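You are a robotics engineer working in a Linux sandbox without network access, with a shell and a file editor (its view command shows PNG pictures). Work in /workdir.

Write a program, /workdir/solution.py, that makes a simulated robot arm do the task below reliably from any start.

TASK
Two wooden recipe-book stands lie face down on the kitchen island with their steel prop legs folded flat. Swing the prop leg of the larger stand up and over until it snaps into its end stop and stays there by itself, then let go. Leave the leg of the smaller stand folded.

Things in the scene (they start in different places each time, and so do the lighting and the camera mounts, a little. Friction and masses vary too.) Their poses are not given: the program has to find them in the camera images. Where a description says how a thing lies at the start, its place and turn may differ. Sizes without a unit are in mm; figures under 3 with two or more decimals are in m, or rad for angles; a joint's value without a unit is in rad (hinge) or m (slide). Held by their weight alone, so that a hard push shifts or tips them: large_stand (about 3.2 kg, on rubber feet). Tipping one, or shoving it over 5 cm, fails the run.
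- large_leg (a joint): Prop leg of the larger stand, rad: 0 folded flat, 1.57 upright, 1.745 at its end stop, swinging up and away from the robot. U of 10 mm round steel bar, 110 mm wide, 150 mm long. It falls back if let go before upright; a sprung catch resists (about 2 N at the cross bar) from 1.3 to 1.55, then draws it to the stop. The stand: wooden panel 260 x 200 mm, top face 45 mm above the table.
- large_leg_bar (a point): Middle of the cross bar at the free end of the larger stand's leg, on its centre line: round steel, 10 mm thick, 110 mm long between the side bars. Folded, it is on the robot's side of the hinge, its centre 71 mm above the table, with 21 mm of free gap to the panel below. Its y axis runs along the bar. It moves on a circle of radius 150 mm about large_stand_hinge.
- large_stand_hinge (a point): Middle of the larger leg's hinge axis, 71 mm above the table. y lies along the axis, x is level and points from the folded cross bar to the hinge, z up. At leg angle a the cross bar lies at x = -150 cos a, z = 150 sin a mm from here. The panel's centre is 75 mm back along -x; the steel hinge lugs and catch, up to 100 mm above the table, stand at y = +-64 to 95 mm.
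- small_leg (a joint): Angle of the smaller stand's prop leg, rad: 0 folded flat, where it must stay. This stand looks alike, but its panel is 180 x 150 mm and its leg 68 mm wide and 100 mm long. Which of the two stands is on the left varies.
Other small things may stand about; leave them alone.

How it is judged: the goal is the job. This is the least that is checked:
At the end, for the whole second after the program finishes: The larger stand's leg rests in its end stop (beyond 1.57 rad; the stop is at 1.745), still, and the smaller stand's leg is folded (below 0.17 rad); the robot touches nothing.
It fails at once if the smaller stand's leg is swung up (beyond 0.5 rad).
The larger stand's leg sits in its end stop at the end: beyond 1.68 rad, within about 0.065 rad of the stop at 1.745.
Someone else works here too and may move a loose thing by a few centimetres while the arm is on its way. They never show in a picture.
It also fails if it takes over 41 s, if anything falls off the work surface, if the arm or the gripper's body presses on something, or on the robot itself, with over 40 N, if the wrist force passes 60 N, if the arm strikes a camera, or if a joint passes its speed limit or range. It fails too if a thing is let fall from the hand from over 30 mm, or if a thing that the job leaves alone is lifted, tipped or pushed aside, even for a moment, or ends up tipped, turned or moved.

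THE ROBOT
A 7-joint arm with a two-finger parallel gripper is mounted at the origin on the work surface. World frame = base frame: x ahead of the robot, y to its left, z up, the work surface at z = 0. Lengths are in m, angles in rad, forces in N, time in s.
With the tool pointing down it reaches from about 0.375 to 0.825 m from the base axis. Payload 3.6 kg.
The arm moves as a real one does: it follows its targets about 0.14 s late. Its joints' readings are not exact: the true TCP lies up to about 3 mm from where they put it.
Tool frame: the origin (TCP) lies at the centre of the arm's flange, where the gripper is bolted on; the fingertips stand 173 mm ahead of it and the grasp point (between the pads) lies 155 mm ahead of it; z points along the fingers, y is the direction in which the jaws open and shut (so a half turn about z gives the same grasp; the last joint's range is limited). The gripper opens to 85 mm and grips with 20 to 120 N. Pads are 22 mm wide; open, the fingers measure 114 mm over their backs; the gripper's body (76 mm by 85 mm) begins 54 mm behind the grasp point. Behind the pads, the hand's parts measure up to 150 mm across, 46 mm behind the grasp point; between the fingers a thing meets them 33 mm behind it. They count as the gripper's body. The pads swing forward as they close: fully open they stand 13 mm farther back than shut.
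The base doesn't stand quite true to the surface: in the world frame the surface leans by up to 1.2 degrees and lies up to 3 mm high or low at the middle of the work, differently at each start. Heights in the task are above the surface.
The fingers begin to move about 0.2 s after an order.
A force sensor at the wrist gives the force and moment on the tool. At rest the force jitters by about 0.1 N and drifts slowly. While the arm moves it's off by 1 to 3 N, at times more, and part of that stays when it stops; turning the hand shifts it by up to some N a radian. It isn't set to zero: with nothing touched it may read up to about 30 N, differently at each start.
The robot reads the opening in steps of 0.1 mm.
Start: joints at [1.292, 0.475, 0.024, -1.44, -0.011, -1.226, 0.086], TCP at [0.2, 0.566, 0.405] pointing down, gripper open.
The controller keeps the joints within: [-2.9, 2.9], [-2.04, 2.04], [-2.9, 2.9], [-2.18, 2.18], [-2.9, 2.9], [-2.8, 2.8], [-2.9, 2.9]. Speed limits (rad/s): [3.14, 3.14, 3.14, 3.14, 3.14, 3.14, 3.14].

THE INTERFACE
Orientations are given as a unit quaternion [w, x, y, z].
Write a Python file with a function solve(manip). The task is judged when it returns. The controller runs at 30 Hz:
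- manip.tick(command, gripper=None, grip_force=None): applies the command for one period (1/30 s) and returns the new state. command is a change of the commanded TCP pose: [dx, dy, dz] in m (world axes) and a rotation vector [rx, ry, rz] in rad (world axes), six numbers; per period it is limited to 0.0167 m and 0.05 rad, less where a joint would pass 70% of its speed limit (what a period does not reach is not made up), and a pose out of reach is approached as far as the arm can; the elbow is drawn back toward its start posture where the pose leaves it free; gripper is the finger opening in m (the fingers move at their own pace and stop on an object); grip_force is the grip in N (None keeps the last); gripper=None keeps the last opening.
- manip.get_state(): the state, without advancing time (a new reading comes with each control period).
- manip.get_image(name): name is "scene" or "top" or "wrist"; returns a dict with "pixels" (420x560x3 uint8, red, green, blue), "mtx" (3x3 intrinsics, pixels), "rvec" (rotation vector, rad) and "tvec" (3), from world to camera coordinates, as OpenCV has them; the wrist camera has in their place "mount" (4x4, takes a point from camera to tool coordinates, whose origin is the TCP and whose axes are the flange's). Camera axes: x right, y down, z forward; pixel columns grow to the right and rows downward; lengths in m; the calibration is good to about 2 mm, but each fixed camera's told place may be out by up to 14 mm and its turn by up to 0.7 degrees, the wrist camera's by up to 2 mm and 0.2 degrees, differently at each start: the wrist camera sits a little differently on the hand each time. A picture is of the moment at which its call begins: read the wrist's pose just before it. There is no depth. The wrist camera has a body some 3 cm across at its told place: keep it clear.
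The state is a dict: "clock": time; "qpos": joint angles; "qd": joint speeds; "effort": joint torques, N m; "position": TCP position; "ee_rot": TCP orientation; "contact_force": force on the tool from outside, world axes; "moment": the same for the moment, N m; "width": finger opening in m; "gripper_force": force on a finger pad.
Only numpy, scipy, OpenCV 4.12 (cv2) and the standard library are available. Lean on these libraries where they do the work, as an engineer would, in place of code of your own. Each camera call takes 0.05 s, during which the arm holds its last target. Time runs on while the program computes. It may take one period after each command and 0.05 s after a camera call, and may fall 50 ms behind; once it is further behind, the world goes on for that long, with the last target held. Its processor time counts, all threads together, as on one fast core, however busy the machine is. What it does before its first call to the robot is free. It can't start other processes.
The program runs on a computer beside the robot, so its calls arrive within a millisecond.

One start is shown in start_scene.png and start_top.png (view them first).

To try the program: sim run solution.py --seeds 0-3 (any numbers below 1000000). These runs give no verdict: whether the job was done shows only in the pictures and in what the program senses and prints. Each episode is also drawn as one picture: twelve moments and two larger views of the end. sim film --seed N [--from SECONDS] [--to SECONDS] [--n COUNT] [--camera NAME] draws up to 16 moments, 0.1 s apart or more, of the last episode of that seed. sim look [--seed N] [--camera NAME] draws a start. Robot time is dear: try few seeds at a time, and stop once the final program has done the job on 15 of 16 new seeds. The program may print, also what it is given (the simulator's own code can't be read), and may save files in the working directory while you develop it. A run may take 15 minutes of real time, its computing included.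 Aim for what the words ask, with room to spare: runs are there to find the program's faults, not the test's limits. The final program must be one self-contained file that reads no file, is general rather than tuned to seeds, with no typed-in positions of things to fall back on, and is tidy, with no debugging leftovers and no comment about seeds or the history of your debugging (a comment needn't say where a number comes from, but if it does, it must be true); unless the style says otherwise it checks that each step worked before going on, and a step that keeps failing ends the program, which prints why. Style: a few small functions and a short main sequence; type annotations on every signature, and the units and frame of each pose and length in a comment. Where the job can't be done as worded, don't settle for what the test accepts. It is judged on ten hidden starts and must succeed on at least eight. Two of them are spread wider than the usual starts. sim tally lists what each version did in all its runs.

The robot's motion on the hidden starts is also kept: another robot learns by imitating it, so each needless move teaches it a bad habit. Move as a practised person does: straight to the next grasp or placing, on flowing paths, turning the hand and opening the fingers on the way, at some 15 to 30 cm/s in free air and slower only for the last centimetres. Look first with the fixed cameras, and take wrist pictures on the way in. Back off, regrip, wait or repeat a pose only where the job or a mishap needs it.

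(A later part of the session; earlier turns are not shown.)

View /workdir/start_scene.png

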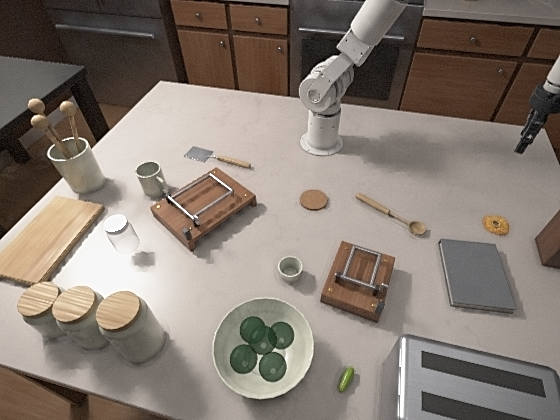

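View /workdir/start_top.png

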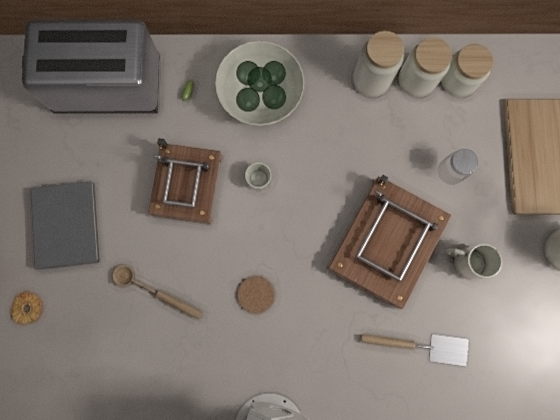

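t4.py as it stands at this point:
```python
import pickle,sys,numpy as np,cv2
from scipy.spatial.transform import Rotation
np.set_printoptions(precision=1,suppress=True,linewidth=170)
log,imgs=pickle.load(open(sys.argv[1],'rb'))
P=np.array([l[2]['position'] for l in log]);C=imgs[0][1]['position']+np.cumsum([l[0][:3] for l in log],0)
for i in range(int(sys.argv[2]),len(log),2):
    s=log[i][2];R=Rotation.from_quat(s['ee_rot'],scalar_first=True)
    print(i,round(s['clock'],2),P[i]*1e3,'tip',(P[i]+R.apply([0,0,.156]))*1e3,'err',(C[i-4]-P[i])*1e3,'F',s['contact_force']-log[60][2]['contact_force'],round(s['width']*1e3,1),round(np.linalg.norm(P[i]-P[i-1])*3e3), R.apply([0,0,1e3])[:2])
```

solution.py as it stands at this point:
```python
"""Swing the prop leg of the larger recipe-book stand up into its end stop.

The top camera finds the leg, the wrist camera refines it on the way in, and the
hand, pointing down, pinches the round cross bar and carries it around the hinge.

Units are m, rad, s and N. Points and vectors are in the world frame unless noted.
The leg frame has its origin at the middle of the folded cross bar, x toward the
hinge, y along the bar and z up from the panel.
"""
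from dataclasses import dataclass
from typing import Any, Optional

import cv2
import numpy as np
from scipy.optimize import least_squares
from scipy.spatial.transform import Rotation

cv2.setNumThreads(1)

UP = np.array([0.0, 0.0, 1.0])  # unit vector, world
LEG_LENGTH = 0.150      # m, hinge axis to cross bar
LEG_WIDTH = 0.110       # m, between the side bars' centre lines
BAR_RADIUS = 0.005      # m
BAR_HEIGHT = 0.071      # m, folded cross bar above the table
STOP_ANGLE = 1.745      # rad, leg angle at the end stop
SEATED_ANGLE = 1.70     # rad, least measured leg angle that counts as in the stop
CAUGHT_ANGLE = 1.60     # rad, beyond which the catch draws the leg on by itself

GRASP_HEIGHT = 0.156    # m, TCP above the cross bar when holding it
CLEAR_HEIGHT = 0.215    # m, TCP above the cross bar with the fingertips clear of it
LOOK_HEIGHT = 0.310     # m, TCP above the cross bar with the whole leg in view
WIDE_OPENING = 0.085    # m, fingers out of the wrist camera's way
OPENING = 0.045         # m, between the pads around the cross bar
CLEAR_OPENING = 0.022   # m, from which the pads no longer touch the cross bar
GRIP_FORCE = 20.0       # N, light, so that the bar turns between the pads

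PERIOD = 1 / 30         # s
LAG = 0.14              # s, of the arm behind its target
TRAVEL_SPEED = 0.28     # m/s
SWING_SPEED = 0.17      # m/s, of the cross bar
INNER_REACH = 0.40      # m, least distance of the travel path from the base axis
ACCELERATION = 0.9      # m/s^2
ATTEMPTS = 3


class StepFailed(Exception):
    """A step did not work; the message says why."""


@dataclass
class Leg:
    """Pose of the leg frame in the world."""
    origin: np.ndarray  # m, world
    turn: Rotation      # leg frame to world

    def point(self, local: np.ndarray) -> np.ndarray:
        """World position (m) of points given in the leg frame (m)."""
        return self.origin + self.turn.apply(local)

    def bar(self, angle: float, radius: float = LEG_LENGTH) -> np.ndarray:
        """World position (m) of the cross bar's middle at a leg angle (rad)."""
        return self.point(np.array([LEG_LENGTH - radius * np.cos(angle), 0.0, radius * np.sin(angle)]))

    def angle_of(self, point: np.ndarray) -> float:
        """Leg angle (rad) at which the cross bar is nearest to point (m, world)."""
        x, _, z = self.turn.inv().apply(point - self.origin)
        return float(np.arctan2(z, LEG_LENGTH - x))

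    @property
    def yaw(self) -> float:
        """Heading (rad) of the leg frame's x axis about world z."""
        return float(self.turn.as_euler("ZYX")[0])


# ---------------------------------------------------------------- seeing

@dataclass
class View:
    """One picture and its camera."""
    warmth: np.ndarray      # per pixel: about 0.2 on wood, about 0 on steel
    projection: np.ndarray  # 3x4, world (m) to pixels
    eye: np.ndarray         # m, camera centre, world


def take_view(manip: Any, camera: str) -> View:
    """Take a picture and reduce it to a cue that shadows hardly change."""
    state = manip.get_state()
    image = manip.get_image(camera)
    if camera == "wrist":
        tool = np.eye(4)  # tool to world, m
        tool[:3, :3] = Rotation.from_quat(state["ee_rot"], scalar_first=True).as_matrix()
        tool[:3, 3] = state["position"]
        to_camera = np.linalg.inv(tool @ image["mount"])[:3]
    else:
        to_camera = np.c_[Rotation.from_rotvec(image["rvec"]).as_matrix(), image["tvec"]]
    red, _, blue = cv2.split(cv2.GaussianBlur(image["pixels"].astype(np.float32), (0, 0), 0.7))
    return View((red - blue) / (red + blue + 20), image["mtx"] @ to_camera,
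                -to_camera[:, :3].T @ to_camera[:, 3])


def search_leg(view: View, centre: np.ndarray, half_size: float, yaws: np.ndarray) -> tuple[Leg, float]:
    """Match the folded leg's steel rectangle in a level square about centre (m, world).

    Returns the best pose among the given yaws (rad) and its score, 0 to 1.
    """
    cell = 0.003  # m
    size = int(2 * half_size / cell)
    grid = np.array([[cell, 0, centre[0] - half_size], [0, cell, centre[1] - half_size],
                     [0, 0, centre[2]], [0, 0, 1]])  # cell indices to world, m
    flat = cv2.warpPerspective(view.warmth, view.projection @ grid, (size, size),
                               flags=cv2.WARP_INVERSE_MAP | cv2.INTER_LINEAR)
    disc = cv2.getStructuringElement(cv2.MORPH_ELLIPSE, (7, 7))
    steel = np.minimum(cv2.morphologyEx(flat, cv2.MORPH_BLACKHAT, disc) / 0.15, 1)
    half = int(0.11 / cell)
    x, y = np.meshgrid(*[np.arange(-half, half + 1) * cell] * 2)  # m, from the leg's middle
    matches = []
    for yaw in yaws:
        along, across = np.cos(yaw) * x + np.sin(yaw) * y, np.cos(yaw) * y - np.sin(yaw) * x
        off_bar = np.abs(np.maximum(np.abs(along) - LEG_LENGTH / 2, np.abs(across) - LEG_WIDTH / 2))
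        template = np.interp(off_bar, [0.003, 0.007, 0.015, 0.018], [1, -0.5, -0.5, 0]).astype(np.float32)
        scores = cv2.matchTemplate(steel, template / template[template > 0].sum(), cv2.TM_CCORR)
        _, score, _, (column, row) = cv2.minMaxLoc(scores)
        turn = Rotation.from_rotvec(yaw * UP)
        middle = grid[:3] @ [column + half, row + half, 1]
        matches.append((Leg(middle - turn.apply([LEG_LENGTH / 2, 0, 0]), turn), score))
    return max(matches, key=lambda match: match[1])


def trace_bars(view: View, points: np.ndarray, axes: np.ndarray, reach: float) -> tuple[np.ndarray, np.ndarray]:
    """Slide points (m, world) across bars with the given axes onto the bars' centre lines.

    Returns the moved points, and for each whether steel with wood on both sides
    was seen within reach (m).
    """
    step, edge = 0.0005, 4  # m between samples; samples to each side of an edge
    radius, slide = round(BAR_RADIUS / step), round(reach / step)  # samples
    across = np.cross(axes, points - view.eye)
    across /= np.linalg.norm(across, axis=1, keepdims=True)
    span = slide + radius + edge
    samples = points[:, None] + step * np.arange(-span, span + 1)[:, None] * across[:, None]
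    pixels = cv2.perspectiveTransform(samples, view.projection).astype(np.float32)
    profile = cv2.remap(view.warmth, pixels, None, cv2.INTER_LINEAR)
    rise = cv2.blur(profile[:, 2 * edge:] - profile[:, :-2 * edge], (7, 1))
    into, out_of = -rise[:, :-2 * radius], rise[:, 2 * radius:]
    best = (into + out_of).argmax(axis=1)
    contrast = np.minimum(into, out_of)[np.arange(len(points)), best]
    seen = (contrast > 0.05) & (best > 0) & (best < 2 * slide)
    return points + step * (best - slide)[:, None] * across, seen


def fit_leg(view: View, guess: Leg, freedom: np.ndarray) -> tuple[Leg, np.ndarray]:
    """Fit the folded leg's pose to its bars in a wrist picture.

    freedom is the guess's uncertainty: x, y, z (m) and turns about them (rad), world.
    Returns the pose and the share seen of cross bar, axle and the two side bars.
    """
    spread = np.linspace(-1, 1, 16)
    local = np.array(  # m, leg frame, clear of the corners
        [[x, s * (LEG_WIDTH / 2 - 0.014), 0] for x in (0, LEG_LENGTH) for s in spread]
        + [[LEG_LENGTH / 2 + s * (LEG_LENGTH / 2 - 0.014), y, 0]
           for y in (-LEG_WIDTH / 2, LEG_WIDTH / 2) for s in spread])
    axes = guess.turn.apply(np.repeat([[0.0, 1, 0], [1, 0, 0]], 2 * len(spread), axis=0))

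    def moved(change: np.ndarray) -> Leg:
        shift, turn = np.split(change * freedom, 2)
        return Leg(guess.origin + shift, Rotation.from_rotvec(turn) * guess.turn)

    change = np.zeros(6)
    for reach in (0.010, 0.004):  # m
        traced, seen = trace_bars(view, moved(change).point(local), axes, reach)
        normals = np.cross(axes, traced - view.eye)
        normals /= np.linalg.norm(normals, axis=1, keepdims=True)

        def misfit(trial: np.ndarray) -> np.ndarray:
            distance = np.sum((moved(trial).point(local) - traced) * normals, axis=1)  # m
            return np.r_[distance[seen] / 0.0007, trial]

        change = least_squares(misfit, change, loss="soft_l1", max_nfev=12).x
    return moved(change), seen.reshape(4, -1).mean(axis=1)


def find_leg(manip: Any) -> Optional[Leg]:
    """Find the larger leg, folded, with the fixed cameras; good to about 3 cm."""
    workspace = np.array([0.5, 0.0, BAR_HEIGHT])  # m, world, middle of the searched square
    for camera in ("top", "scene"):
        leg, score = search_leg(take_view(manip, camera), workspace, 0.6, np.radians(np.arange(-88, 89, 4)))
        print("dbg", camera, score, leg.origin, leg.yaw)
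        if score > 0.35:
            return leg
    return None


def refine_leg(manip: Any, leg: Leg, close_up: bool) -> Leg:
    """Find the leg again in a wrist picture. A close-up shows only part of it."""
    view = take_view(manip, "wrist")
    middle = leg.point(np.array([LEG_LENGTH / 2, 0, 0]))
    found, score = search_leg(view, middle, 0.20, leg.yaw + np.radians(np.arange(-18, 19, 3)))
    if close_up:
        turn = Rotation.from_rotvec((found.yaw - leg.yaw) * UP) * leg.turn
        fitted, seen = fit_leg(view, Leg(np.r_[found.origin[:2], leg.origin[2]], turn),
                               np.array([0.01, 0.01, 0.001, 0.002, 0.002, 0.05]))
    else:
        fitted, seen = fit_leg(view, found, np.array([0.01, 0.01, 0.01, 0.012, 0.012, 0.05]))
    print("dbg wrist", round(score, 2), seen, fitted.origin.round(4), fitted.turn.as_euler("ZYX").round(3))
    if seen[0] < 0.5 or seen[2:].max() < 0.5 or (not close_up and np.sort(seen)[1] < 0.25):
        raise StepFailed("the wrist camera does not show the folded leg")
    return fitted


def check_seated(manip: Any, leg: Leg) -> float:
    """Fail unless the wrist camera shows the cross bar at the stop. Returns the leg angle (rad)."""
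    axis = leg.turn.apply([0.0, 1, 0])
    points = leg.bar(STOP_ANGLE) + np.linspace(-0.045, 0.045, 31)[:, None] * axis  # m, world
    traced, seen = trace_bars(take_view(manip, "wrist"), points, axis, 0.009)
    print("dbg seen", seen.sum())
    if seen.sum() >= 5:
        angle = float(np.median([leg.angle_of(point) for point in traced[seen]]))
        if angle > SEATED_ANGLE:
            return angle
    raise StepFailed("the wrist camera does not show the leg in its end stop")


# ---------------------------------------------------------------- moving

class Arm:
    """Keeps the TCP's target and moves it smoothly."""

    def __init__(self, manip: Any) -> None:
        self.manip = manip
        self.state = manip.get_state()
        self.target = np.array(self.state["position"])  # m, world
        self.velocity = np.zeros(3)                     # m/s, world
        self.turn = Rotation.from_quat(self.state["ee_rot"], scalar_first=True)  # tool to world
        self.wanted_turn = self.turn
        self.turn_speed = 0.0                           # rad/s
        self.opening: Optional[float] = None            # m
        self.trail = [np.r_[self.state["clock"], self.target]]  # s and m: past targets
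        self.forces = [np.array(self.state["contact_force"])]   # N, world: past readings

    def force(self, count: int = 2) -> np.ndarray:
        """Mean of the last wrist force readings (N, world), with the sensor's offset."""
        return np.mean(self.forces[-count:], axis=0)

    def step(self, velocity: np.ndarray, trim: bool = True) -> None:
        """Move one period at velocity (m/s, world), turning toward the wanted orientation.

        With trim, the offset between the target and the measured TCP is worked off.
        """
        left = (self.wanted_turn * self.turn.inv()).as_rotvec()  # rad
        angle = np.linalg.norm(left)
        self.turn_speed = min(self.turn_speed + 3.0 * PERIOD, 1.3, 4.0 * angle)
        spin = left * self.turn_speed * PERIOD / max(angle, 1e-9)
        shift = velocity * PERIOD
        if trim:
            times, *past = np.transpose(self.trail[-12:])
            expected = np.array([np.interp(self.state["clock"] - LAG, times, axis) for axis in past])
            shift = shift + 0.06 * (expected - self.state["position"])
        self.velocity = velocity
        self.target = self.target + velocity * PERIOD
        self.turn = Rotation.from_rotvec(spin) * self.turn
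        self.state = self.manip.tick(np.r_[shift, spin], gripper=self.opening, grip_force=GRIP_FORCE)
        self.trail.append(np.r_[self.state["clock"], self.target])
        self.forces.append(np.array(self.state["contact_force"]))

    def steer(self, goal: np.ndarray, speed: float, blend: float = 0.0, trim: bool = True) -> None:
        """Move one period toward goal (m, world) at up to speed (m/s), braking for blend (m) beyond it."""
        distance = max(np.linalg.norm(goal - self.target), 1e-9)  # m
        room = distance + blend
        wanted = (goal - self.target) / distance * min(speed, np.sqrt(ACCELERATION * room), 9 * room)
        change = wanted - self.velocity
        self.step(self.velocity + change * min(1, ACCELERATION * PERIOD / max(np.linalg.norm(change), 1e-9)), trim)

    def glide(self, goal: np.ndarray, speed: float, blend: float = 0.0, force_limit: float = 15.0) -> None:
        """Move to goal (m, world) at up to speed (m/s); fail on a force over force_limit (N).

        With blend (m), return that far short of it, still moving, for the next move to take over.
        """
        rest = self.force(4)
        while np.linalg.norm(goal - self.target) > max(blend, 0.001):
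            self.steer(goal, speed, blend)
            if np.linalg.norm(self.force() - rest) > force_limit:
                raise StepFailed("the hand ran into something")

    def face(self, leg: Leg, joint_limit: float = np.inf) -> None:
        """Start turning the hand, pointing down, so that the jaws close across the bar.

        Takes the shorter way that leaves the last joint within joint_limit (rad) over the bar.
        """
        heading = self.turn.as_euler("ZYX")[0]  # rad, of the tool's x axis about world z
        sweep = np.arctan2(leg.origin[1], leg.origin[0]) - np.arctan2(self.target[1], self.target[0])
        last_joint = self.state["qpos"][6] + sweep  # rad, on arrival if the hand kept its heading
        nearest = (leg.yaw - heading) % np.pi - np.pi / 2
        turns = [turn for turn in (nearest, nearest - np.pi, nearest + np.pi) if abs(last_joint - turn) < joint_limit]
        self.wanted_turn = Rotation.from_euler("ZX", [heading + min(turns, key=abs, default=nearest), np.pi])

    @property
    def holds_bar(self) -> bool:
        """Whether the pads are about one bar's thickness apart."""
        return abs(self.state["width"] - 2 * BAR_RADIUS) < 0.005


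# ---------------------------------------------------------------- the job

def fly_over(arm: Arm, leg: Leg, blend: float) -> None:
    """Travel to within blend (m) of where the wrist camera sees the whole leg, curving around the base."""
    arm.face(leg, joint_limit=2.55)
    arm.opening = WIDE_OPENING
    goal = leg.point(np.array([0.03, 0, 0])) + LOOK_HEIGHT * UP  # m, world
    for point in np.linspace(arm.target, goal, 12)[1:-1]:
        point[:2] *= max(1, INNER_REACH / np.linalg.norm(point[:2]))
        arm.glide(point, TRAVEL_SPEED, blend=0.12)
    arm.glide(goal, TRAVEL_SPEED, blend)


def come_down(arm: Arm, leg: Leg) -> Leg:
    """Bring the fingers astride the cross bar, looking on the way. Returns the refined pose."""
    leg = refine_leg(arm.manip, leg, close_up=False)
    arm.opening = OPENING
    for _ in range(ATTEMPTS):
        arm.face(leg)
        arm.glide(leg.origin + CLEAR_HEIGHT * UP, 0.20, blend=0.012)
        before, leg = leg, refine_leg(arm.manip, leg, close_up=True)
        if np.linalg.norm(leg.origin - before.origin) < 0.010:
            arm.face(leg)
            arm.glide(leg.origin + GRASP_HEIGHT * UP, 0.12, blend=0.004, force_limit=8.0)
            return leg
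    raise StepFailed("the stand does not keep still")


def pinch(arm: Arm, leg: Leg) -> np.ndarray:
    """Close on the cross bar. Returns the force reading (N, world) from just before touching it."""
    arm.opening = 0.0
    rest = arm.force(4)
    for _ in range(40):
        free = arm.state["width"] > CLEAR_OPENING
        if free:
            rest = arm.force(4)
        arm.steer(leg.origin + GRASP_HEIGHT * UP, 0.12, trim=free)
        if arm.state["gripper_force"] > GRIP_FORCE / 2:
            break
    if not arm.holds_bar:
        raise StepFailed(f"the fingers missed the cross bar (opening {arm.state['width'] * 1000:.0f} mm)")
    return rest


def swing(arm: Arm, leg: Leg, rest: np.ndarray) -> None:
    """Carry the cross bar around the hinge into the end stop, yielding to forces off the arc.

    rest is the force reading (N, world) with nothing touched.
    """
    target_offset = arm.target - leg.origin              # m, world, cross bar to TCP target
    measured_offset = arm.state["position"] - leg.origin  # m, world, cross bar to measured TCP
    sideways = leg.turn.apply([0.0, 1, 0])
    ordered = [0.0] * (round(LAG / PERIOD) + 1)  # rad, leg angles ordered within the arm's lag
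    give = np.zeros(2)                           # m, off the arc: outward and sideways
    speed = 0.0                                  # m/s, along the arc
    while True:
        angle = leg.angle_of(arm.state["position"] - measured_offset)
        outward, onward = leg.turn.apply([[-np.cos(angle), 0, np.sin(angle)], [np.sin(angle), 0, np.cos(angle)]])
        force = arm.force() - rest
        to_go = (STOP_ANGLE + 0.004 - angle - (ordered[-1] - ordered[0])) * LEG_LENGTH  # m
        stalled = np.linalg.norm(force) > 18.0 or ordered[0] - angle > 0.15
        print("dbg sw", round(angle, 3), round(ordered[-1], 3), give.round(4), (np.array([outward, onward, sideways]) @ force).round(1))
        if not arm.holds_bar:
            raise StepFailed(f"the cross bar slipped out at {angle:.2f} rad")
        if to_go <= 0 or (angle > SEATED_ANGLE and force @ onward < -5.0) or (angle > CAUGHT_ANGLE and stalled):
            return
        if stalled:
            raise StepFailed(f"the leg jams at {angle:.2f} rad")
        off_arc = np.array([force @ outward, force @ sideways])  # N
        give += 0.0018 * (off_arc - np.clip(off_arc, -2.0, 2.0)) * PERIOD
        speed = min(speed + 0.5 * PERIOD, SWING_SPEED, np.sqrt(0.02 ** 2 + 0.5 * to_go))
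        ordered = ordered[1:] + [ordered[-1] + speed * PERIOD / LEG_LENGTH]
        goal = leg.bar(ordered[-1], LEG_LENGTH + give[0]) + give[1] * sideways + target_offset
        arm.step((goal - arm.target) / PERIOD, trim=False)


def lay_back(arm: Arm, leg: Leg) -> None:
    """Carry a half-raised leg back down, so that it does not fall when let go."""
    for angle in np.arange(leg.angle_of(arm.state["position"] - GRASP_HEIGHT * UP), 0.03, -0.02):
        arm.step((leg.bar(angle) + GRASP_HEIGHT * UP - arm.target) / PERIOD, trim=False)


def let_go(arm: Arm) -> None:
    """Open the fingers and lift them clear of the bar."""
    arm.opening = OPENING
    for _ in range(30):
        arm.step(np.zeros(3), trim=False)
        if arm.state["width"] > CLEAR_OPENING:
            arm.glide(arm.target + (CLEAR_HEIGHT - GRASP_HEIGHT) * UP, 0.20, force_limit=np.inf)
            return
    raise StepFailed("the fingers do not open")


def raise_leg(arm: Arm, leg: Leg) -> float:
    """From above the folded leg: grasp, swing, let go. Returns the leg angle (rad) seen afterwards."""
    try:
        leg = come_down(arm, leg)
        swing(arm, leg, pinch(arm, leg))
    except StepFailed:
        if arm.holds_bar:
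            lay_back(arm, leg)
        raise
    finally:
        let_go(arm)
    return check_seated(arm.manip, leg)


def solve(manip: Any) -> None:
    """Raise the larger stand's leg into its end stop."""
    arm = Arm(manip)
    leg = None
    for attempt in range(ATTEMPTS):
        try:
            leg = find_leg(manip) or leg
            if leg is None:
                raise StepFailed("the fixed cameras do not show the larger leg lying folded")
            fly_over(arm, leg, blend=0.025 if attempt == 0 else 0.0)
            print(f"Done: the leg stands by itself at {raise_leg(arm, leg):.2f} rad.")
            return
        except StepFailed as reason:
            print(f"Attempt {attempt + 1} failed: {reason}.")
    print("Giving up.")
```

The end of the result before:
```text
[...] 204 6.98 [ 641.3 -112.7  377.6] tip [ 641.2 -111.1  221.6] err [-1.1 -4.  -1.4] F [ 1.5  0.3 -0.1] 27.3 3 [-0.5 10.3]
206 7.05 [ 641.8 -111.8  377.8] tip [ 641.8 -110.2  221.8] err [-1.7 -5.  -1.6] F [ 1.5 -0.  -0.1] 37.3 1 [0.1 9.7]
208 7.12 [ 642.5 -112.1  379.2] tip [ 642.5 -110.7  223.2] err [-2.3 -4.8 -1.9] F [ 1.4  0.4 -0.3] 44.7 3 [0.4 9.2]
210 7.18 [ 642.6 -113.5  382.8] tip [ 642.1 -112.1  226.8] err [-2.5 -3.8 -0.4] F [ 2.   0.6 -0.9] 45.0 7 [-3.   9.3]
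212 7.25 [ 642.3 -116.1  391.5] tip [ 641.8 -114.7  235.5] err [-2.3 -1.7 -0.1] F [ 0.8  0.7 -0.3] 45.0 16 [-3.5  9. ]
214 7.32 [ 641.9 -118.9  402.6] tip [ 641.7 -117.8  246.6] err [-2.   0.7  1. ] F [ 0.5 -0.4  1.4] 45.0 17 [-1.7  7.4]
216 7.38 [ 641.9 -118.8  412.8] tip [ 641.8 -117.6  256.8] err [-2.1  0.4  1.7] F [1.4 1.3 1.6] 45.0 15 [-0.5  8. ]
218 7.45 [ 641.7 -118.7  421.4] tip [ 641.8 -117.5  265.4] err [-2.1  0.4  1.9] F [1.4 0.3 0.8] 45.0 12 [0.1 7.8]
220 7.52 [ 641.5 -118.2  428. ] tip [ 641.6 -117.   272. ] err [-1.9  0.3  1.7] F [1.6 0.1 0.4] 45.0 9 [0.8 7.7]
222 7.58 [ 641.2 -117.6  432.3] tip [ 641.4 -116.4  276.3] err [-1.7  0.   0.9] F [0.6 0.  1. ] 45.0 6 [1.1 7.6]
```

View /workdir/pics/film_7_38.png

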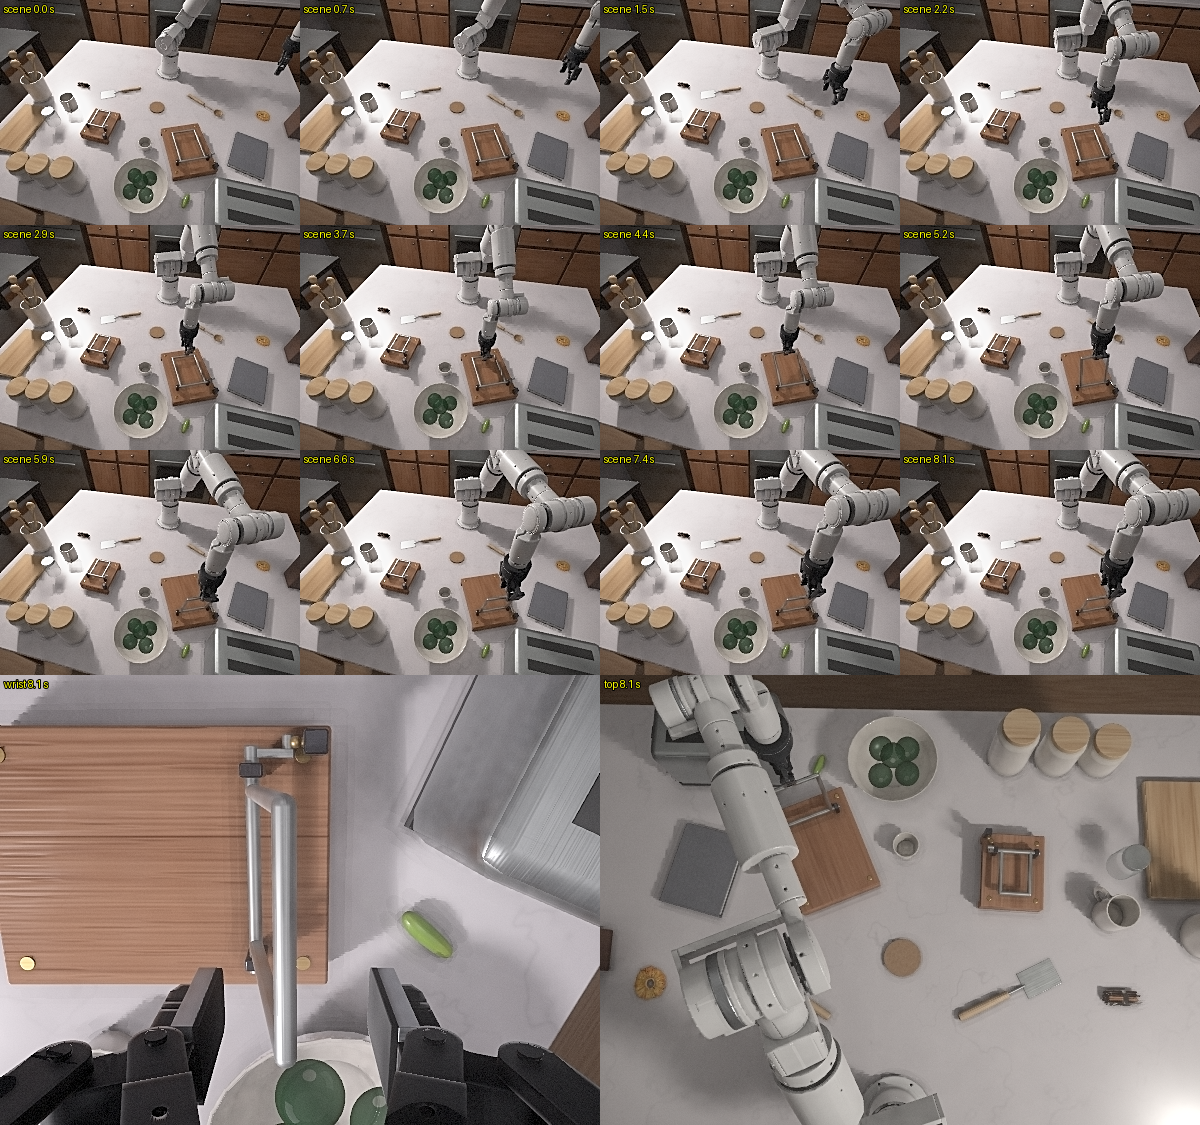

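```bash
cd /workdir; cat > edit.py <<'E'
s=open('solution.py').read()
a=s.index('def swing'); b=s.index('def lay_back')
s=s[:a]+'''def swing(arm: Arm, leg: Leg, rest: np.ndarray) -> None:
    """Carry the cross bar around the hinge until the end stop is felt, yielding to forces off the arc.

    rest is the force reading (N, world) with nothing touched.
    """
    target_offset = arm.target - leg.origin               # m, world, cross bar to TCP target
    measured_offset = arm.state["position"] - leg.origin  # m, world, cross bar to measured TCP
    sideways = leg.turn.apply([0.0, 1, 0])
    give = np.zeros(2)         # m, off the arc: outward and sideways
    ordered, speed = 0.0, 0.0  # rad, leg angle of the target; m/s along the arc
    least_push = np.inf        # N, along the arc, since the catch took over
    while ordered < STOP_ANGLE + 0.04:
        angle = leg.angle_of(arm.state["position"] - measured_offset)
        outward, onward = leg.turn.apply([[-np.cos(angle), 0, np.sin(angle)], [np.sin(angle), 0, np.cos(angle)]])
        force = arm.force() - rest
        print("dbg sw", round(angle, 3), round(ordered, 3), give.round(4), (np.array([outward, onward, sideways]) @ force).round(1))
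        if not arm.holds_bar:
            raise StepFailed(f"the cross bar slipped out at {angle:.2f} rad")
        if angle > CAUGHT_ANGLE:
            push = -force @ onward
            least_push = min(least_push, push)
            if push > least_push + (2.5 if angle > STOP_ANGLE - 0.025 else 7.0):
                return
        elif np.linalg.norm(force) > 22.0 or ordered - angle > 0.35:
            raise StepFailed(f"the leg jams at {angle:.2f} rad")
        off_arc = np.array([force @ outward, force @ sideways])  # N
        give += 0.0024 * (off_arc - np.clip(off_arc, -2.0, 2.0)) * PERIOD
        to_creep = max(STOP_ANGLE - 0.02 - ordered, 0.0) * LEG_LENGTH  # m
        speed = min(speed + 0.5 * PERIOD, SWING_SPEED, np.sqrt(CREEP_SPEED ** 2 + 0.5 * to_creep))
        ordered += speed * PERIOD / LEG_LENGTH
        goal = leg.bar(ordered, LEG_LENGTH + give[0]) + give[1] * sideways + target_offset
        arm.step((goal - arm.target) / PERIOD, trim=False)


'''+s[b:]
s=s.replace("SWING_SPEED = 0.17      # m/s, of the cross bar\n","SWING_SPEED = 0.16      # m/s, of the cross bar\nCREEP_SPEED = 0.013     # m/s, over the last millimetres into the stop\n")
s=s.replace("1.3, 4.0 * angle","1.3, 2.0 * angle")
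open('solution.py','w').write(s)
E
python3 edit.py; cat solution.py rec.py > dev.py; sim run dev.py --seeds 38-41 > out.txt; awk '!/dbg sw/ || ($3>1.68 && ++n%2==0)' out.txt
```

```text
seed 38: ran (8.37 s)
  peaks (forces smoothed over 0.04 s; joint_speed as a share of its limit): {'wrist_N': 14.17, 'joint_speed': 0.45}
  printed:
    dbg top 0.5913617610931396 [0.54848409 0.16749475 0.071     ] 0.41887902047863906
    dbg wrist 0.72 [1.     0.6875 0.8125 1.    ] [0.5407 0.1574 0.0726] [ 0.404  0.003 -0.018]
    dbg wrist 0.76 [1.   1.   0.75 1.  ] [0.5405 0.1568 0.0722] [ 0.407  0.003 -0.019]
    dbg sw 1.702 1.732 [ 0.0072 -0.0011] [ 0.5  0.  -1.5]
    dbg sw 1.717 1.738 [ 0.0072 -0.0011] [ 0.7  0.4 -1.8]
    dbg sw 1.727 1.743 [ 0.0072 -0.0011] [ 1.2  0.3 -1.3]
    dbg sw 1.733 1.749 [ 0.0072 -0.0011] [ 3.4 -4.3 -0.9]
    dbg seen 22
    Done: the leg stands by itself at 1.74 rad.
    /workdir/data/r14460_987778.pkl
seed 39: ran (9.0 s)
  peaks (forces smoothed over 0.04 s; joint_speed as a share of its limit): {'wrist_N': 14.14, 'joint_speed': 0.28}
  printed:
    dbg top 0.6875878572463989 [ 0.4791827  -0.08923174  0.071     ] 0.06981317007977318
    dbg wrist 0.63 [1.     0.8125 0.6875 1.    ] [ 0.4776 -0.0846  0.0747] [0.06  0.001 0.003]
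    dbg wrist 0.64 [1.     0.5625 0.75   1.    ] [ 0.477  -0.0853  0.0742] [0.065 0.001 0.003]
    dbg sw 1.7 1.732 [ 0.0079 -0.    ] [ 2.1 -0.2 -1.4]
    dbg sw 1.715 1.738 [ 0.0079 -0.    ] [ 2.1 -0.2 -1.4]
    dbg sw 1.723 1.743 [ 0.0079 -0.    ] [ 2.9 -2.  -1.9]
    dbg seen 22
    Done: the leg stands by itself at 1.74 rad.
    /workdir/data/r85862_802851.pkl
seed 40: ran (9.53 s)
  peaks (forces smoothed over 0.04 s; joint_speed as a share of its limit): {'wrist_N': 14.22, 'joint_speed': 0.26}
  printed:
    dbg top 0.5878840088844299 [ 0.41839639 -0.19425606  0.071     ] -0.5585053606381855
    dbg wrist 0.67 [1.     0.875  0.6875 1.    ] [ 0.4354 -0.1856  0.0768] [-0.561  0.012 -0.018]
    dbg wrist 0.76 [1.    0.875 0.75  1.   ] [ 0.434  -0.1826  0.0757] [-0.562  0.012 -0.018]
    dbg sw 1.688 1.729 [ 0.0058 -0.0002] [-1.4  0.5 -3.2]
    dbg sw 1.705 1.735 [ 0.0058 -0.0005] [-1.7  0.  -3.5]
    dbg sw 1.717 1.741 [ 0.0058 -0.0007] [-2.3 -0.3 -3.4]
    dbg sw 1.725 1.746 [ 0.0057 -0.0009] [-2.8  0.2 -3.3]
    dbg sw 1.732 1.752 [ 0.0057 -0.0011] [-2.3 -0.4 -3.4]
    dbg sw 1.739 1.758 [ 0.0055 -0.0014] [-3.8 -0.1 -3.8]
    dbg sw 1.742 1.764 [ 0.0053 -0.0016] [-1.5 -4.5 -3.4]
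    dbg seen 22
    Done: the leg stands by itself at 1.74 rad.
    /workdir/data/r98332_25343.pkl
seed 41: ran (7.8 s)
  peaks (forces smoothed over 0.04 s; joint_speed as a share of its limit): {'wrist_N': 13.1, 'joint_speed': 0.5}
  printed:
    dbg top 0.7184190154075623 [0.42439639 0.28125606 0.071     ] 0.5585053606381855
    dbg wrist 0.75 [1.     0.9375 0.6875 1.    ] [0.4349 0.2714 0.0711] [ 0.585  0.007 -0.017]
    dbg wrist 0.68 [1.     0.6875 0.6875 1.    ] [0.4343 0.2706 0.0705] [ 0.586  0.008 -0.018]
    dbg sw 1.703 1.732 [ 0.0059 -0.0006] [ 1.9 -0.1 -2. ]
    dbg sw 1.717 1.738 [ 0.0059 -0.0006] [ 1.3 -0.4 -2.3]
    dbg sw 1.727 1.743 [ 0.0059 -0.0006] [ 2.4 -0.8 -2. ]
    dbg sw 1.735 1.749 [ 0.006  -0.0006] [ 2.4 -0.5 -2.1]
    dbg sw 1.74 1.755 [ 0.0062 -0.0006] [ 5.1 -4.5 -1.8]
    dbg seen 22
    Done: the leg stands by itself at 1.75 rad.
    /workdir/data/r94626_154226.pkl
seed 38 drawn, picture: /workdir/pics/film_11_38.png
seed 39 drawn, picture: /workdir/pics/film_11_39.png
seed 40 drawn, picture: /workdir/pics/film_11_40.png
seed 41 drawn, picture: /workdir/pics/film_11_41.png
4 run
```

```bash
cd /workdir; awk '/^seed/ || (/dbg sw/ && $3<1.68 && ++n%2==0)' out.txt; for f in r14460_987778 r85862_802851 r98332_25343 r94626_154226; do echo; python3 t4.py data/$f.pkl 60 | tail -20 | head -9| cut -c1-140; done
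```

```text
seed 38: ran (8.37 s)
    dbg sw 0.0 0.004 [0. 0.] [1.5 2.4 0.5]
    dbg sw 0.0 0.022 [0. 0.] [ 1.7  2.5 -0.2]
    dbg sw 0.0 0.056 [0. 0.] [ 0.5  2.2 -1.1]
    dbg sw 0.006 0.104 [0. 0.] [-2.6 -1.1 -2.4]
    dbg sw 0.039 0.167 [-0.0003 -0.0001] [-4.8 -1.9 -3. ]
    dbg sw 0.088 0.238 [-0.0007 -0.0002] [-3.5 -3.  -2.6]
    dbg sw 0.15 0.309 [-0.0009 -0.0003] [-1.6 -2.5 -2.5]
    dbg sw 0.216 0.38 [-0.0009 -0.0004] [-0.8 -2.2 -1.3]
    dbg sw 0.285 0.451 [-0.0009 -0.0004] [-1.3 -1.7 -1.9]
    dbg sw 0.354 0.522 [-0.0009 -0.0004] [ 0.5 -1.8 -2.8]
    dbg sw 0.422 0.593 [-0.0009 -0.0005] [ 3.2 -1.8 -2.3]
    dbg sw 0.49 0.664 [-0.0005 -0.0006] [ 6.8 -2.5 -1.4]
    dbg sw 0.559 0.736 [ 0.0004 -0.0006] [10.2 -2.9 -1.1]
    dbg sw 0.63 0.807 [ 0.0018 -0.0006] [11.7 -3.  -0.7]
    dbg sw 0.706 0.878 [ 0.0033 -0.0006] [10.4 -3.2 -1.1]
    dbg sw 0.789 0.949 [ 0.0045 -0.0006] [ 4.1 -2.7 -2. ]
    dbg sw 0.871 1.02 [ 0.0047 -0.0006] [-2.9 -1.4 -2.5]
    dbg sw 0.944 1.091 [ 0.0046 -0.0007] [-3.1 -1.9 -3.1]
    dbg sw 1.014 1.162 [ 0.0044 -0.0009] [-3.3 -2.4 -2.6]
    dbg sw 1.082 1.233 [ 0.0041 -0.001 ] [-2.8 -2.3 -2.9]
    dbg sw 1.152 1.304 [ 0.004 -0.001] [ 4.  -3.  -1.1]
    dbg sw 1.224 1.376 [ 0.0046 -0.001 ] [ 6.8 -3.4 -0.8]
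    dbg sw 1.296 1.445 [ 0.0052 -0.001 ] [ 3.2 -1.6 -1.8]
    dbg sw 1.365 1.508 [ 0.0055 -0.001 ] [ 7.4 -3.3 -1.6]
    dbg sw 1.432 1.563 [ 0.0063 -0.001 ] [ 5.9 -2.4 -1.8]
    dbg sw 1.494 1.611 [ 0.0069 -0.001 ] [ 4.  -2.2 -2.1]
    dbg sw 1.548 1.65 [ 0.0071 -0.0011] [ 1.7 -1.5 -2.1]
    dbg sw 1.595 1.682 [ 0.0071 -0.0011] [ 2.7 -0.7 -1.4]
    dbg sw 1.635 1.706 [ 0.0072 -0.0011] [ 1.7 -0.2 -1.9]
    dbg sw 1.666 1.722 [ 0.0072 -0.0011] [ 1.6 -0.3 -1.1]
seed 39: ran (9.0 s)
    dbg sw -0.0 0.004 [0. 0.] [0.4 2.9 0.2]
    dbg sw -0.001 0.022 [0. 0.] [1.2 5.1 0.6]
    dbg sw -0.0 0.056 [0. 0.] [0.6 4.6 0.9]
    dbg sw 0.011 0.104 [0. 0.] [-1.9 -1.6 -0.3]
    dbg sw 0.045 0.167 [-0.0002  0.    ] [-4.5 -1.9 -0.1]
    dbg sw 0.095 0.238 [-0.0006  0.    ] [-3.8 -2.2 -0.6]
    dbg sw 0.156 0.309 [-0.0007  0.    ] [-0.6 -2.  -0.6]
    dbg sw 0.222 0.38 [-0.0007  0.    ] [-0.3 -3.1 -0.4]
    dbg sw 0.291 0.451 [-0.0007  0.    ] [-0.7 -2.5  0. ]
    dbg sw 0.36 0.522 [-0.0007  0.    ] [-0.1 -2.5  0.1]
    dbg sw 0.428 0.593 [-0.0007  0.    ] [ 3.1 -2.6 -1.1]
    dbg sw 0.496 0.664 [-0.0005  0.    ] [ 4.8 -2.5 -0.9]
    dbg sw 0.564 0.736 [0.0001 0.    ] [ 7.4 -1.6 -0.6]
    dbg sw 0.633 0.807 [0.0011 0.    ] [11.1 -2.8 -0.1]
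    dbg sw 0.703 0.878 [0.0026 0.    ] [12.3 -2.4 -0. ]
    dbg sw 0.777 0.949 [0.0042 0.    ] [11.2 -2.6  0.8]
    dbg sw 0.857 1.02 [0.0056 0.    ] [ 5.3 -3.   0.5]
    dbg sw 0.938 1.091 [0.0058 0.    ] [-2.3 -2.1 -1.3]
    dbg sw 1.013 1.162 [0.0058 0.    ] [-2.8 -1.4 -1. ]
    dbg sw 1.082 1.233 [0.0056 0.    ] [-3.5 -1.  -1.1]
    dbg sw 1.149 1.304 [0.0054 0.    ] [-3.5 -1.8 -1.3]
    dbg sw 1.217 1.376 [0.0052 0.    ] [ 3.2 -2.5 -0.9]
    dbg sw 1.29 1.445 [0.0057 0.    ] [ 6.2 -1.7 -1.7]
    dbg sw 1.358 1.508 [ 0.0062 -0.    ] [ 6.3 -3.8 -1.7]
    dbg sw 1.426 1.563 [ 0.0069 -0.    ] [ 3.8 -3.9 -1.3]
    dbg sw 1.487 1.611 [ 0.0073 -0.    ] [ 4.7 -2.3 -1.4]
    dbg sw 1.542 1.65 [ 0.0076 -0.    ] [ 2.3 -1.6 -1.6]
    dbg sw 1.589 1.682 [ 0.0076 -0.    ] [ 2.4 -1.3 -1.6]
    dbg sw 1.629 1.706 [ 0.0076 -0.    ] [ 2.5 -0.7 -1.7]
    dbg sw 1.664 1.722 [ 0.0077 -0.    ] [ 2.4 -0.2 -1.5]
seed 40: ran (9.53 s)
    dbg sw 0.0 0.0 [0. 0.] [-1.1  0.9 -0.2]
    dbg sw -0.0 0.011 [-0.  0.] [-0.3  4.1 -0.4]
    dbg sw -0.0 0.037 [-0.  0.] [-1.9  3.5 -0.6]
    dbg sw 0.009 0.078 [-0.0002  0.    ] [-7.7 -1.6  0.1]
    dbg sw 0.034 0.133 [-0.0013  0.    ] [-9.2 -1.8  1.1]
    dbg sw 0.071 0.202 [-0.0024  0.    ] [-7.7 -3.   0.7]
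    dbg sw 0.122 0.273 [-0.0032  0.    ] [-5.2 -1.9 -0.8]
    dbg sw 0.181 0.344 [-0.0036  0.    ] [-2.2 -2.  -1.4]
    dbg sw 0.246 0.416 [-0.0036  0.    ] [-1.  -1.7 -0.3]
    dbg sw 0.313 0.487 [-0.0036  0.    ] [-0.  -2.   0.2]
    dbg sw 0.38 0.558 [-0.0036  0.    ] [ 1.7 -2.4  0.3]
    dbg sw 0.447 0.629 [-0.0036  0.    ] [ 4.5 -3.  -0.1]
    dbg sw 0.514 0.7 [-0.003  0.   ] [ 8.  -2.4 -0.6]
    dbg sw 0.582 0.771 [-0.0018  0.    ] [12.7 -2.6 -1.3]
    dbg sw 0.652 0.842 [-0.  0.] [15.2 -3.3 -1.2]
    dbg sw 0.725 0.913 [0.0021 0.    ] [14.4 -3.3 -0.8]
    dbg sw 0.801 0.984 [0.004 0.   ] [10.9 -3.  -1. ]
    dbg sw 0.883 1.056 [0.0051 0.    ] [ 0.8 -2.8 -0.6]
    dbg sw 0.965 1.127 [0.005 0.   ] [-4.8 -1.6 -2.1]
    dbg sw 1.036 1.198 [ 0.0043 -0.    ] [-8.6 -0.4 -1.7]
    dbg sw 1.105 1.269 [ 0.0034 -0.    ] [-5.4 -2.1 -1.6]
    dbg sw 1.172 1.34 [ 0.003 -0.   ] [ 2.2 -3.8 -1.2]
    dbg sw 1.245 1.411 [ 0.0034 -0.    ] [ 6.8 -2.4 -2. ]
    dbg sw 1.317 1.478 [ 0.0042 -0.    ] [ 6.8 -2.  -0.6]
    dbg sw 1.385 1.537 [ 0.0048 -0.    ] [ 3.9 -2.6 -1.5]
    dbg sw 1.451 1.588 [ 0.0052 -0.    ] [ 4.9 -2.2 -1.4]
    dbg sw 1.51 1.631 [ 0.0056 -0.    ] [ 2.9 -1.9 -2.2]
    dbg sw 1.562 1.667 [ 0.0057 -0.    ] [ 3.1 -2.4 -1.6]
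    dbg sw 1.605 1.695 [ 0.0058 -0.    ] [ 0.8 -1.3 -2. ]
    dbg sw 1.644 1.715 [ 0.0058 -0.0001] [ 1.8 -0.2 -2.5]
    dbg sw 1.675 1.726 [ 0.0058 -0.0002] [-0.9  0.7 -3. ]
seed 41: ran (7.8 s)
    dbg sw 0.0 0.004 [0. 0.] [1.9 2.9 0.8]
    dbg sw 0.0 0.022 [0. 0.] [0.6 2.  0.5]
    dbg sw 0.001 0.056 [0. 0.] [-0.1  1.   0.5]
    dbg sw 0.009 0.104 [0. 0.] [-3.7 -2.1  0.3]
    dbg sw 0.044 0.167 [-0.0003  0.    ] [-3.6 -1.8  0.1]
    dbg sw 0.095 0.238 [-0.0005  0.    ] [-1.9 -1.8  0.3]
    dbg sw 0.156 0.309 [-0.0005  0.    ] [-0.5 -2.6  0. ]
    dbg sw 0.222 0.38 [-0.0005  0.    ] [-0.6 -2.4  0.5]
    dbg sw 0.291 0.451 [-0.0005  0.    ] [-1.1 -2.6 -0.9]
    dbg sw 0.361 0.522 [-0.0005  0.    ] [-0.9 -2.5 -1.2]
    dbg sw 0.431 0.593 [-0.0005  0.    ] [-0.1 -3.6 -0.7]
    dbg sw 0.5 0.664 [-0.0005  0.    ] [ 1.5 -3.6 -0.4]
    dbg sw 0.568 0.736 [-0.0004  0.    ] [ 5.4 -3.1 -1. ]
    dbg sw 0.637 0.807 [0.0003 0.    ] [ 8.5 -3.  -0.8]
    dbg sw 0.71 0.878 [0.0014 0.    ] [ 9.3 -3.2 -1.1]
    dbg sw 0.79 0.949 [0.0025 0.    ] [ 5.4 -3.7 -1.5]
    dbg sw 0.87 1.02 [0.0028 0.    ] [-0.7 -2.2 -2.2]
    dbg sw 0.942 1.091 [ 0.0027 -0.0001] [-3.2 -1.2 -2.8]
    dbg sw 1.011 1.162 [ 0.0025 -0.0001] [-3.1 -1.7 -1.8]
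    dbg sw 1.081 1.233 [ 0.0024 -0.0001] [ 1.7 -2.5 -1.7]
    dbg sw 1.152 1.304 [ 0.0026 -0.0001] [ 5.5 -2.  -1.3]
    dbg sw 1.224 1.376 [ 0.0033 -0.0001] [ 7.7 -2.2 -0.9]
    dbg sw 1.294 1.445 [ 0.0041 -0.0001] [ 5.1 -1.8 -1.5]
    dbg sw 1.363 1.508 [ 0.0045 -0.0002] [ 5.4 -3.  -2.6]
    dbg sw 1.43 1.563 [ 0.0051 -0.0002] [ 4.5 -3.8 -2. ]
    dbg sw 1.491 1.611 [ 0.0055 -0.0002] [ 4.3 -2.  -1.3]
    dbg sw 1.545 1.65 [ 0.0058 -0.0003] [ 3.3 -2.  -2.7]
    dbg sw 1.592 1.682 [ 0.0059 -0.0004] [ 1.1 -1.1 -2.4]
    dbg sw 1.632 1.706 [ 0.0059 -0.0004] [-0.  -0.5 -2.5]
    dbg sw 1.666 1.722 [ 0.0059 -0.0005] [ 0.9 -0.8 -2.7]
seed 38 drawn, picture: /workdir/pics/film_11_38.png
seed 39 drawn, picture: /workdir/pics/film_11_39.png
seed 40 drawn, picture: /workdir/pics/film_11_40.png
seed 41 drawn, picture: /workdir/pics/film_11_41.png

166 5.72 [686.6 222.4 385.5] tip [686.5 223.3 229.5] err [ 3.   0.9 -3.9] F [ 0.5 -0.7  0.7] 8.9 9 [-0.6  6. ]
168 5.78 [691.1 224.3 384.9] tip [691.  225.3 228.9] err [ 3.   0.9 -3.8] F [ 0.3 -0.4  0.5] 8.9 7 [-1.  6.]
170 5.85 [694.9 225.9 384.4] tip [694.8 226.9 228.4] err [ 2.8  0.8 -3.7] F [ 0.2 -0.5  1.3] 8.9 6 [-0.2  6.4]
172 5.92 [697.5 227.  383.9] tip [697.5 228.1 227.9] err [ 2.4  0.6 -3.5] F [ 1.  -0.6  0.8] 8.9 4 [0.4 6.7]
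174 5.98 [699.2 227.7 383.5] tip [699.3 228.8 227.5] err [ 1.7  0.4 -3.3] F [ 1.  -0.3  0.7] 8.9 3 [0.8 6.9]
176 6.05 [700.4 228.2 383.3] tip [700.5 229.3 227.3] err [ 1.4  0.2 -3.2] F [-2.  -1.1  2.6] 8.9 2 [0.5 6.8]
178 6.12 [701.  228.5 383.2] tip [700.7 229.4 227.2] err [ 1.6  0.4 -3.4] F [-7.1 -2.6  5.6] 8.9 1 [-1.5  5.9]
180 6.18 [701.4 228.6 383.2] tip [700.9 229.4 227.2] err [ 2.   0.6 -3.5] F [-9.7 -3.4  7.7] 8.9 1 [-3.1  5.3]
182 6.25 [701.5 228.7 383.2] tip [701.  229.4 227.2] err [ 2.3  0.7 -3.5] F [-10.8  -3.5   8.1] 8.9 0 [-3.8  5. ]

186 6.38 [636.  -78.8 388.2] tip [635.8 -78.2 232.2] err [ 4.1  2.8 -5.1] F [ 0.3 -0.6  4. ] 8.9 9 [-0.9  4.3]
188 6.45 [641.4 -78.5 387.6] tip [641.4 -77.8 231.6] err [ 3.6  2.8 -4.9] F [ 0.3 -0.6  2.8] 8.9 8 [-0.   4.5]
190 6.52 [645.6 -78.3 386.9] tip [645.6 -77.6 230.9] err [ 3.2  2.9 -4.7] F [ 0.2 -0.6  2.7] 8.9 6 [0.4 4.8]
192 6.58 [648.4 -78.2 386.5] tip [648.5 -77.4 230.5] err [ 2.8  2.9 -4.5] F [ 0.9 -0.2  2.3] 8.9 4 [0.7 4.8]
194 6.65 [650.2 -78.  386.1] tip [650.3 -77.3 230.1] err [ 2.2  2.9 -4.2] F [ 0.9 -0.8  2. ] 8.9 3 [0.7 4.9]
196 6.72 [651.  -77.8 386. ] tip [650.7 -77.2 230. ] err [ 2.3  2.6 -4.2] F [-4.7 -1.6  6.1] 8.9 1 [-2.   3.6]
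198 6.78 [651.6 -77.5 385.9] tip [650.9 -77.2 229.9] err [ 2.6  2.4 -4.3] F [-9.  -0.9  8.4] 8.9 1 [-4.4  2. ]
200 6.85 [651.9 -77.4 385.9] tip [651.  -77.2 229.9] err [ 3.2  2.4 -4.3] F [-10.5  -0.7   9. ] 8.9 0 [-5.7  1.3]
202 6.92 [652.  -77.5 385.9] tip [651.  -77.2 229.9] err [ 3.1  2.5 -4.3] F [-10.8  -0.6   9.1] 8.9 0 [-6.1  1.6]

202 6.92 [ 581.8 -273.   381.9] tip [ 582.  -273.   225.9] err [-2.   1.1  0.3] F [-2.1 -3.1 -0.7] 9.0 4 [ 1.1 -0.2]
204 6.98 [ 583.3 -273.9  381.7] tip [ 583.6 -274.   225.7] err [-2.6  1.3  0.3] F [-2.1 -3.5 -1.9] 9.0 2 [ 1.5 -0.4]
206 7.05 [ 584.4 -274.6  381.6] tip [ 584.7 -274.7  225.6] err [-3.   1.4  0.3] F [-1.9 -3.4 -2.5] 9.0 2 [ 1.8 -0.4]
208 7.12 [ 585.3 -275.3  381.5] tip [ 585.7 -275.3  225.5] err [-3.3  1.4  0.3] F [-2.4 -3.1 -2.8] 9.0 2 [ 2.3 -0.3]
210 7.18 [ 586.1 -275.8  381.3] tip [ 586.5 -275.9  225.3] err [-3.5  1.3  0.2] F [-2.6 -3.7 -3.2] 9.0 1 [ 2.6 -0.1]
212 7.25 [ 586.5 -276.2  381.2] tip [ 586.8 -276.   225.2] err [-3.3  1.   0.1] F [-6.4 -0.1  0.7] 9.0 1 [1.6 1. ]
214 7.32 [ 586.9 -276.5  381.2] tip [ 586.9 -276.2  225.2] err [-3.   0.6 -0.2] F [-9.   2.1  3.6] 9.0 1 [0.3 2. ]
216 7.38 [ 587.  -276.6  381.1] tip [ 587.  -276.2  225.1] err [-2.7  0.1 -0.5] F [-10.5   3.    5. ] 9.0 0 [-0.4  2.6]
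218 7.45 [ 587.2 -276.7  381.1] tip [ 587.  -276.2  225.1] err [-2.8  0.1 -0.5] F [-11.2   3.6   7.2] 9.0 0 [-0.9  2.8]

150 5.18 [573.1 365.8 380.5] tip [573.  366.7 224.5] err [ 2.1 -0.  -3. ] F [ 2.  -1.2  0.5] 8.9 7 [-0.6  5.8]
152 5.25 [576.  367.6 379.8] tip [576.  368.6 223.8] err [ 1.7 -0.3 -2.8] F [ 2.  -1.   2.9] 8.9 5 [-0.3  6.3]
154 5.32 [577.9 368.8 379.4] tip [577.9 369.9 223.4] err [ 1.3 -0.6 -2.6] F [ 2.  -1.5  2.7] 8.9 3 [-0.1  6.8]
156 5.38 [579.2 369.6 379. ] tip [579.2 370.7 223. ] err [ 0.8 -0.9 -2.4] F [ 1.8 -1.1  3.7] 8.9 2 [-0.1  7. ]
158 5.45 [580.3 370.3 378.8] tip [580.3 371.4 222.8] err [ 0.5 -1.1 -2.3] F [ 2.  -1.1  3.7] 8.9 2 [0.  7.3]
160 5.52 [580.9 370.6 378.7] tip [580.6 371.6 222.7] err [ 0.7 -1.  -2.3] F [-2.1 -3.2  7.2] 8.9 1 [-1.5  6.4]
162 5.58 [581.3 370.9 378.6] tip [580.8 371.7 222.6] err [ 1.  -0.7 -2.4] F [-5.6 -4.7  9.4] 8.9 1 [-3.1  5.4]
164 5.65 [581.5 371.  378.6] tip [580.9 371.7 222.6] err [ 1.5 -0.3 -2.3] F [-7.1 -5.2 10.2] 8.9 0 [-4.2  4.8]
166 5.72 [581.6 371.1 378.6] tip [580.9 371.8 222.6] err [ 1.4 -0.4 -2.3] F [-7.5 -5.7 10.1] 8.9 0 [-4.6  4.5]
```

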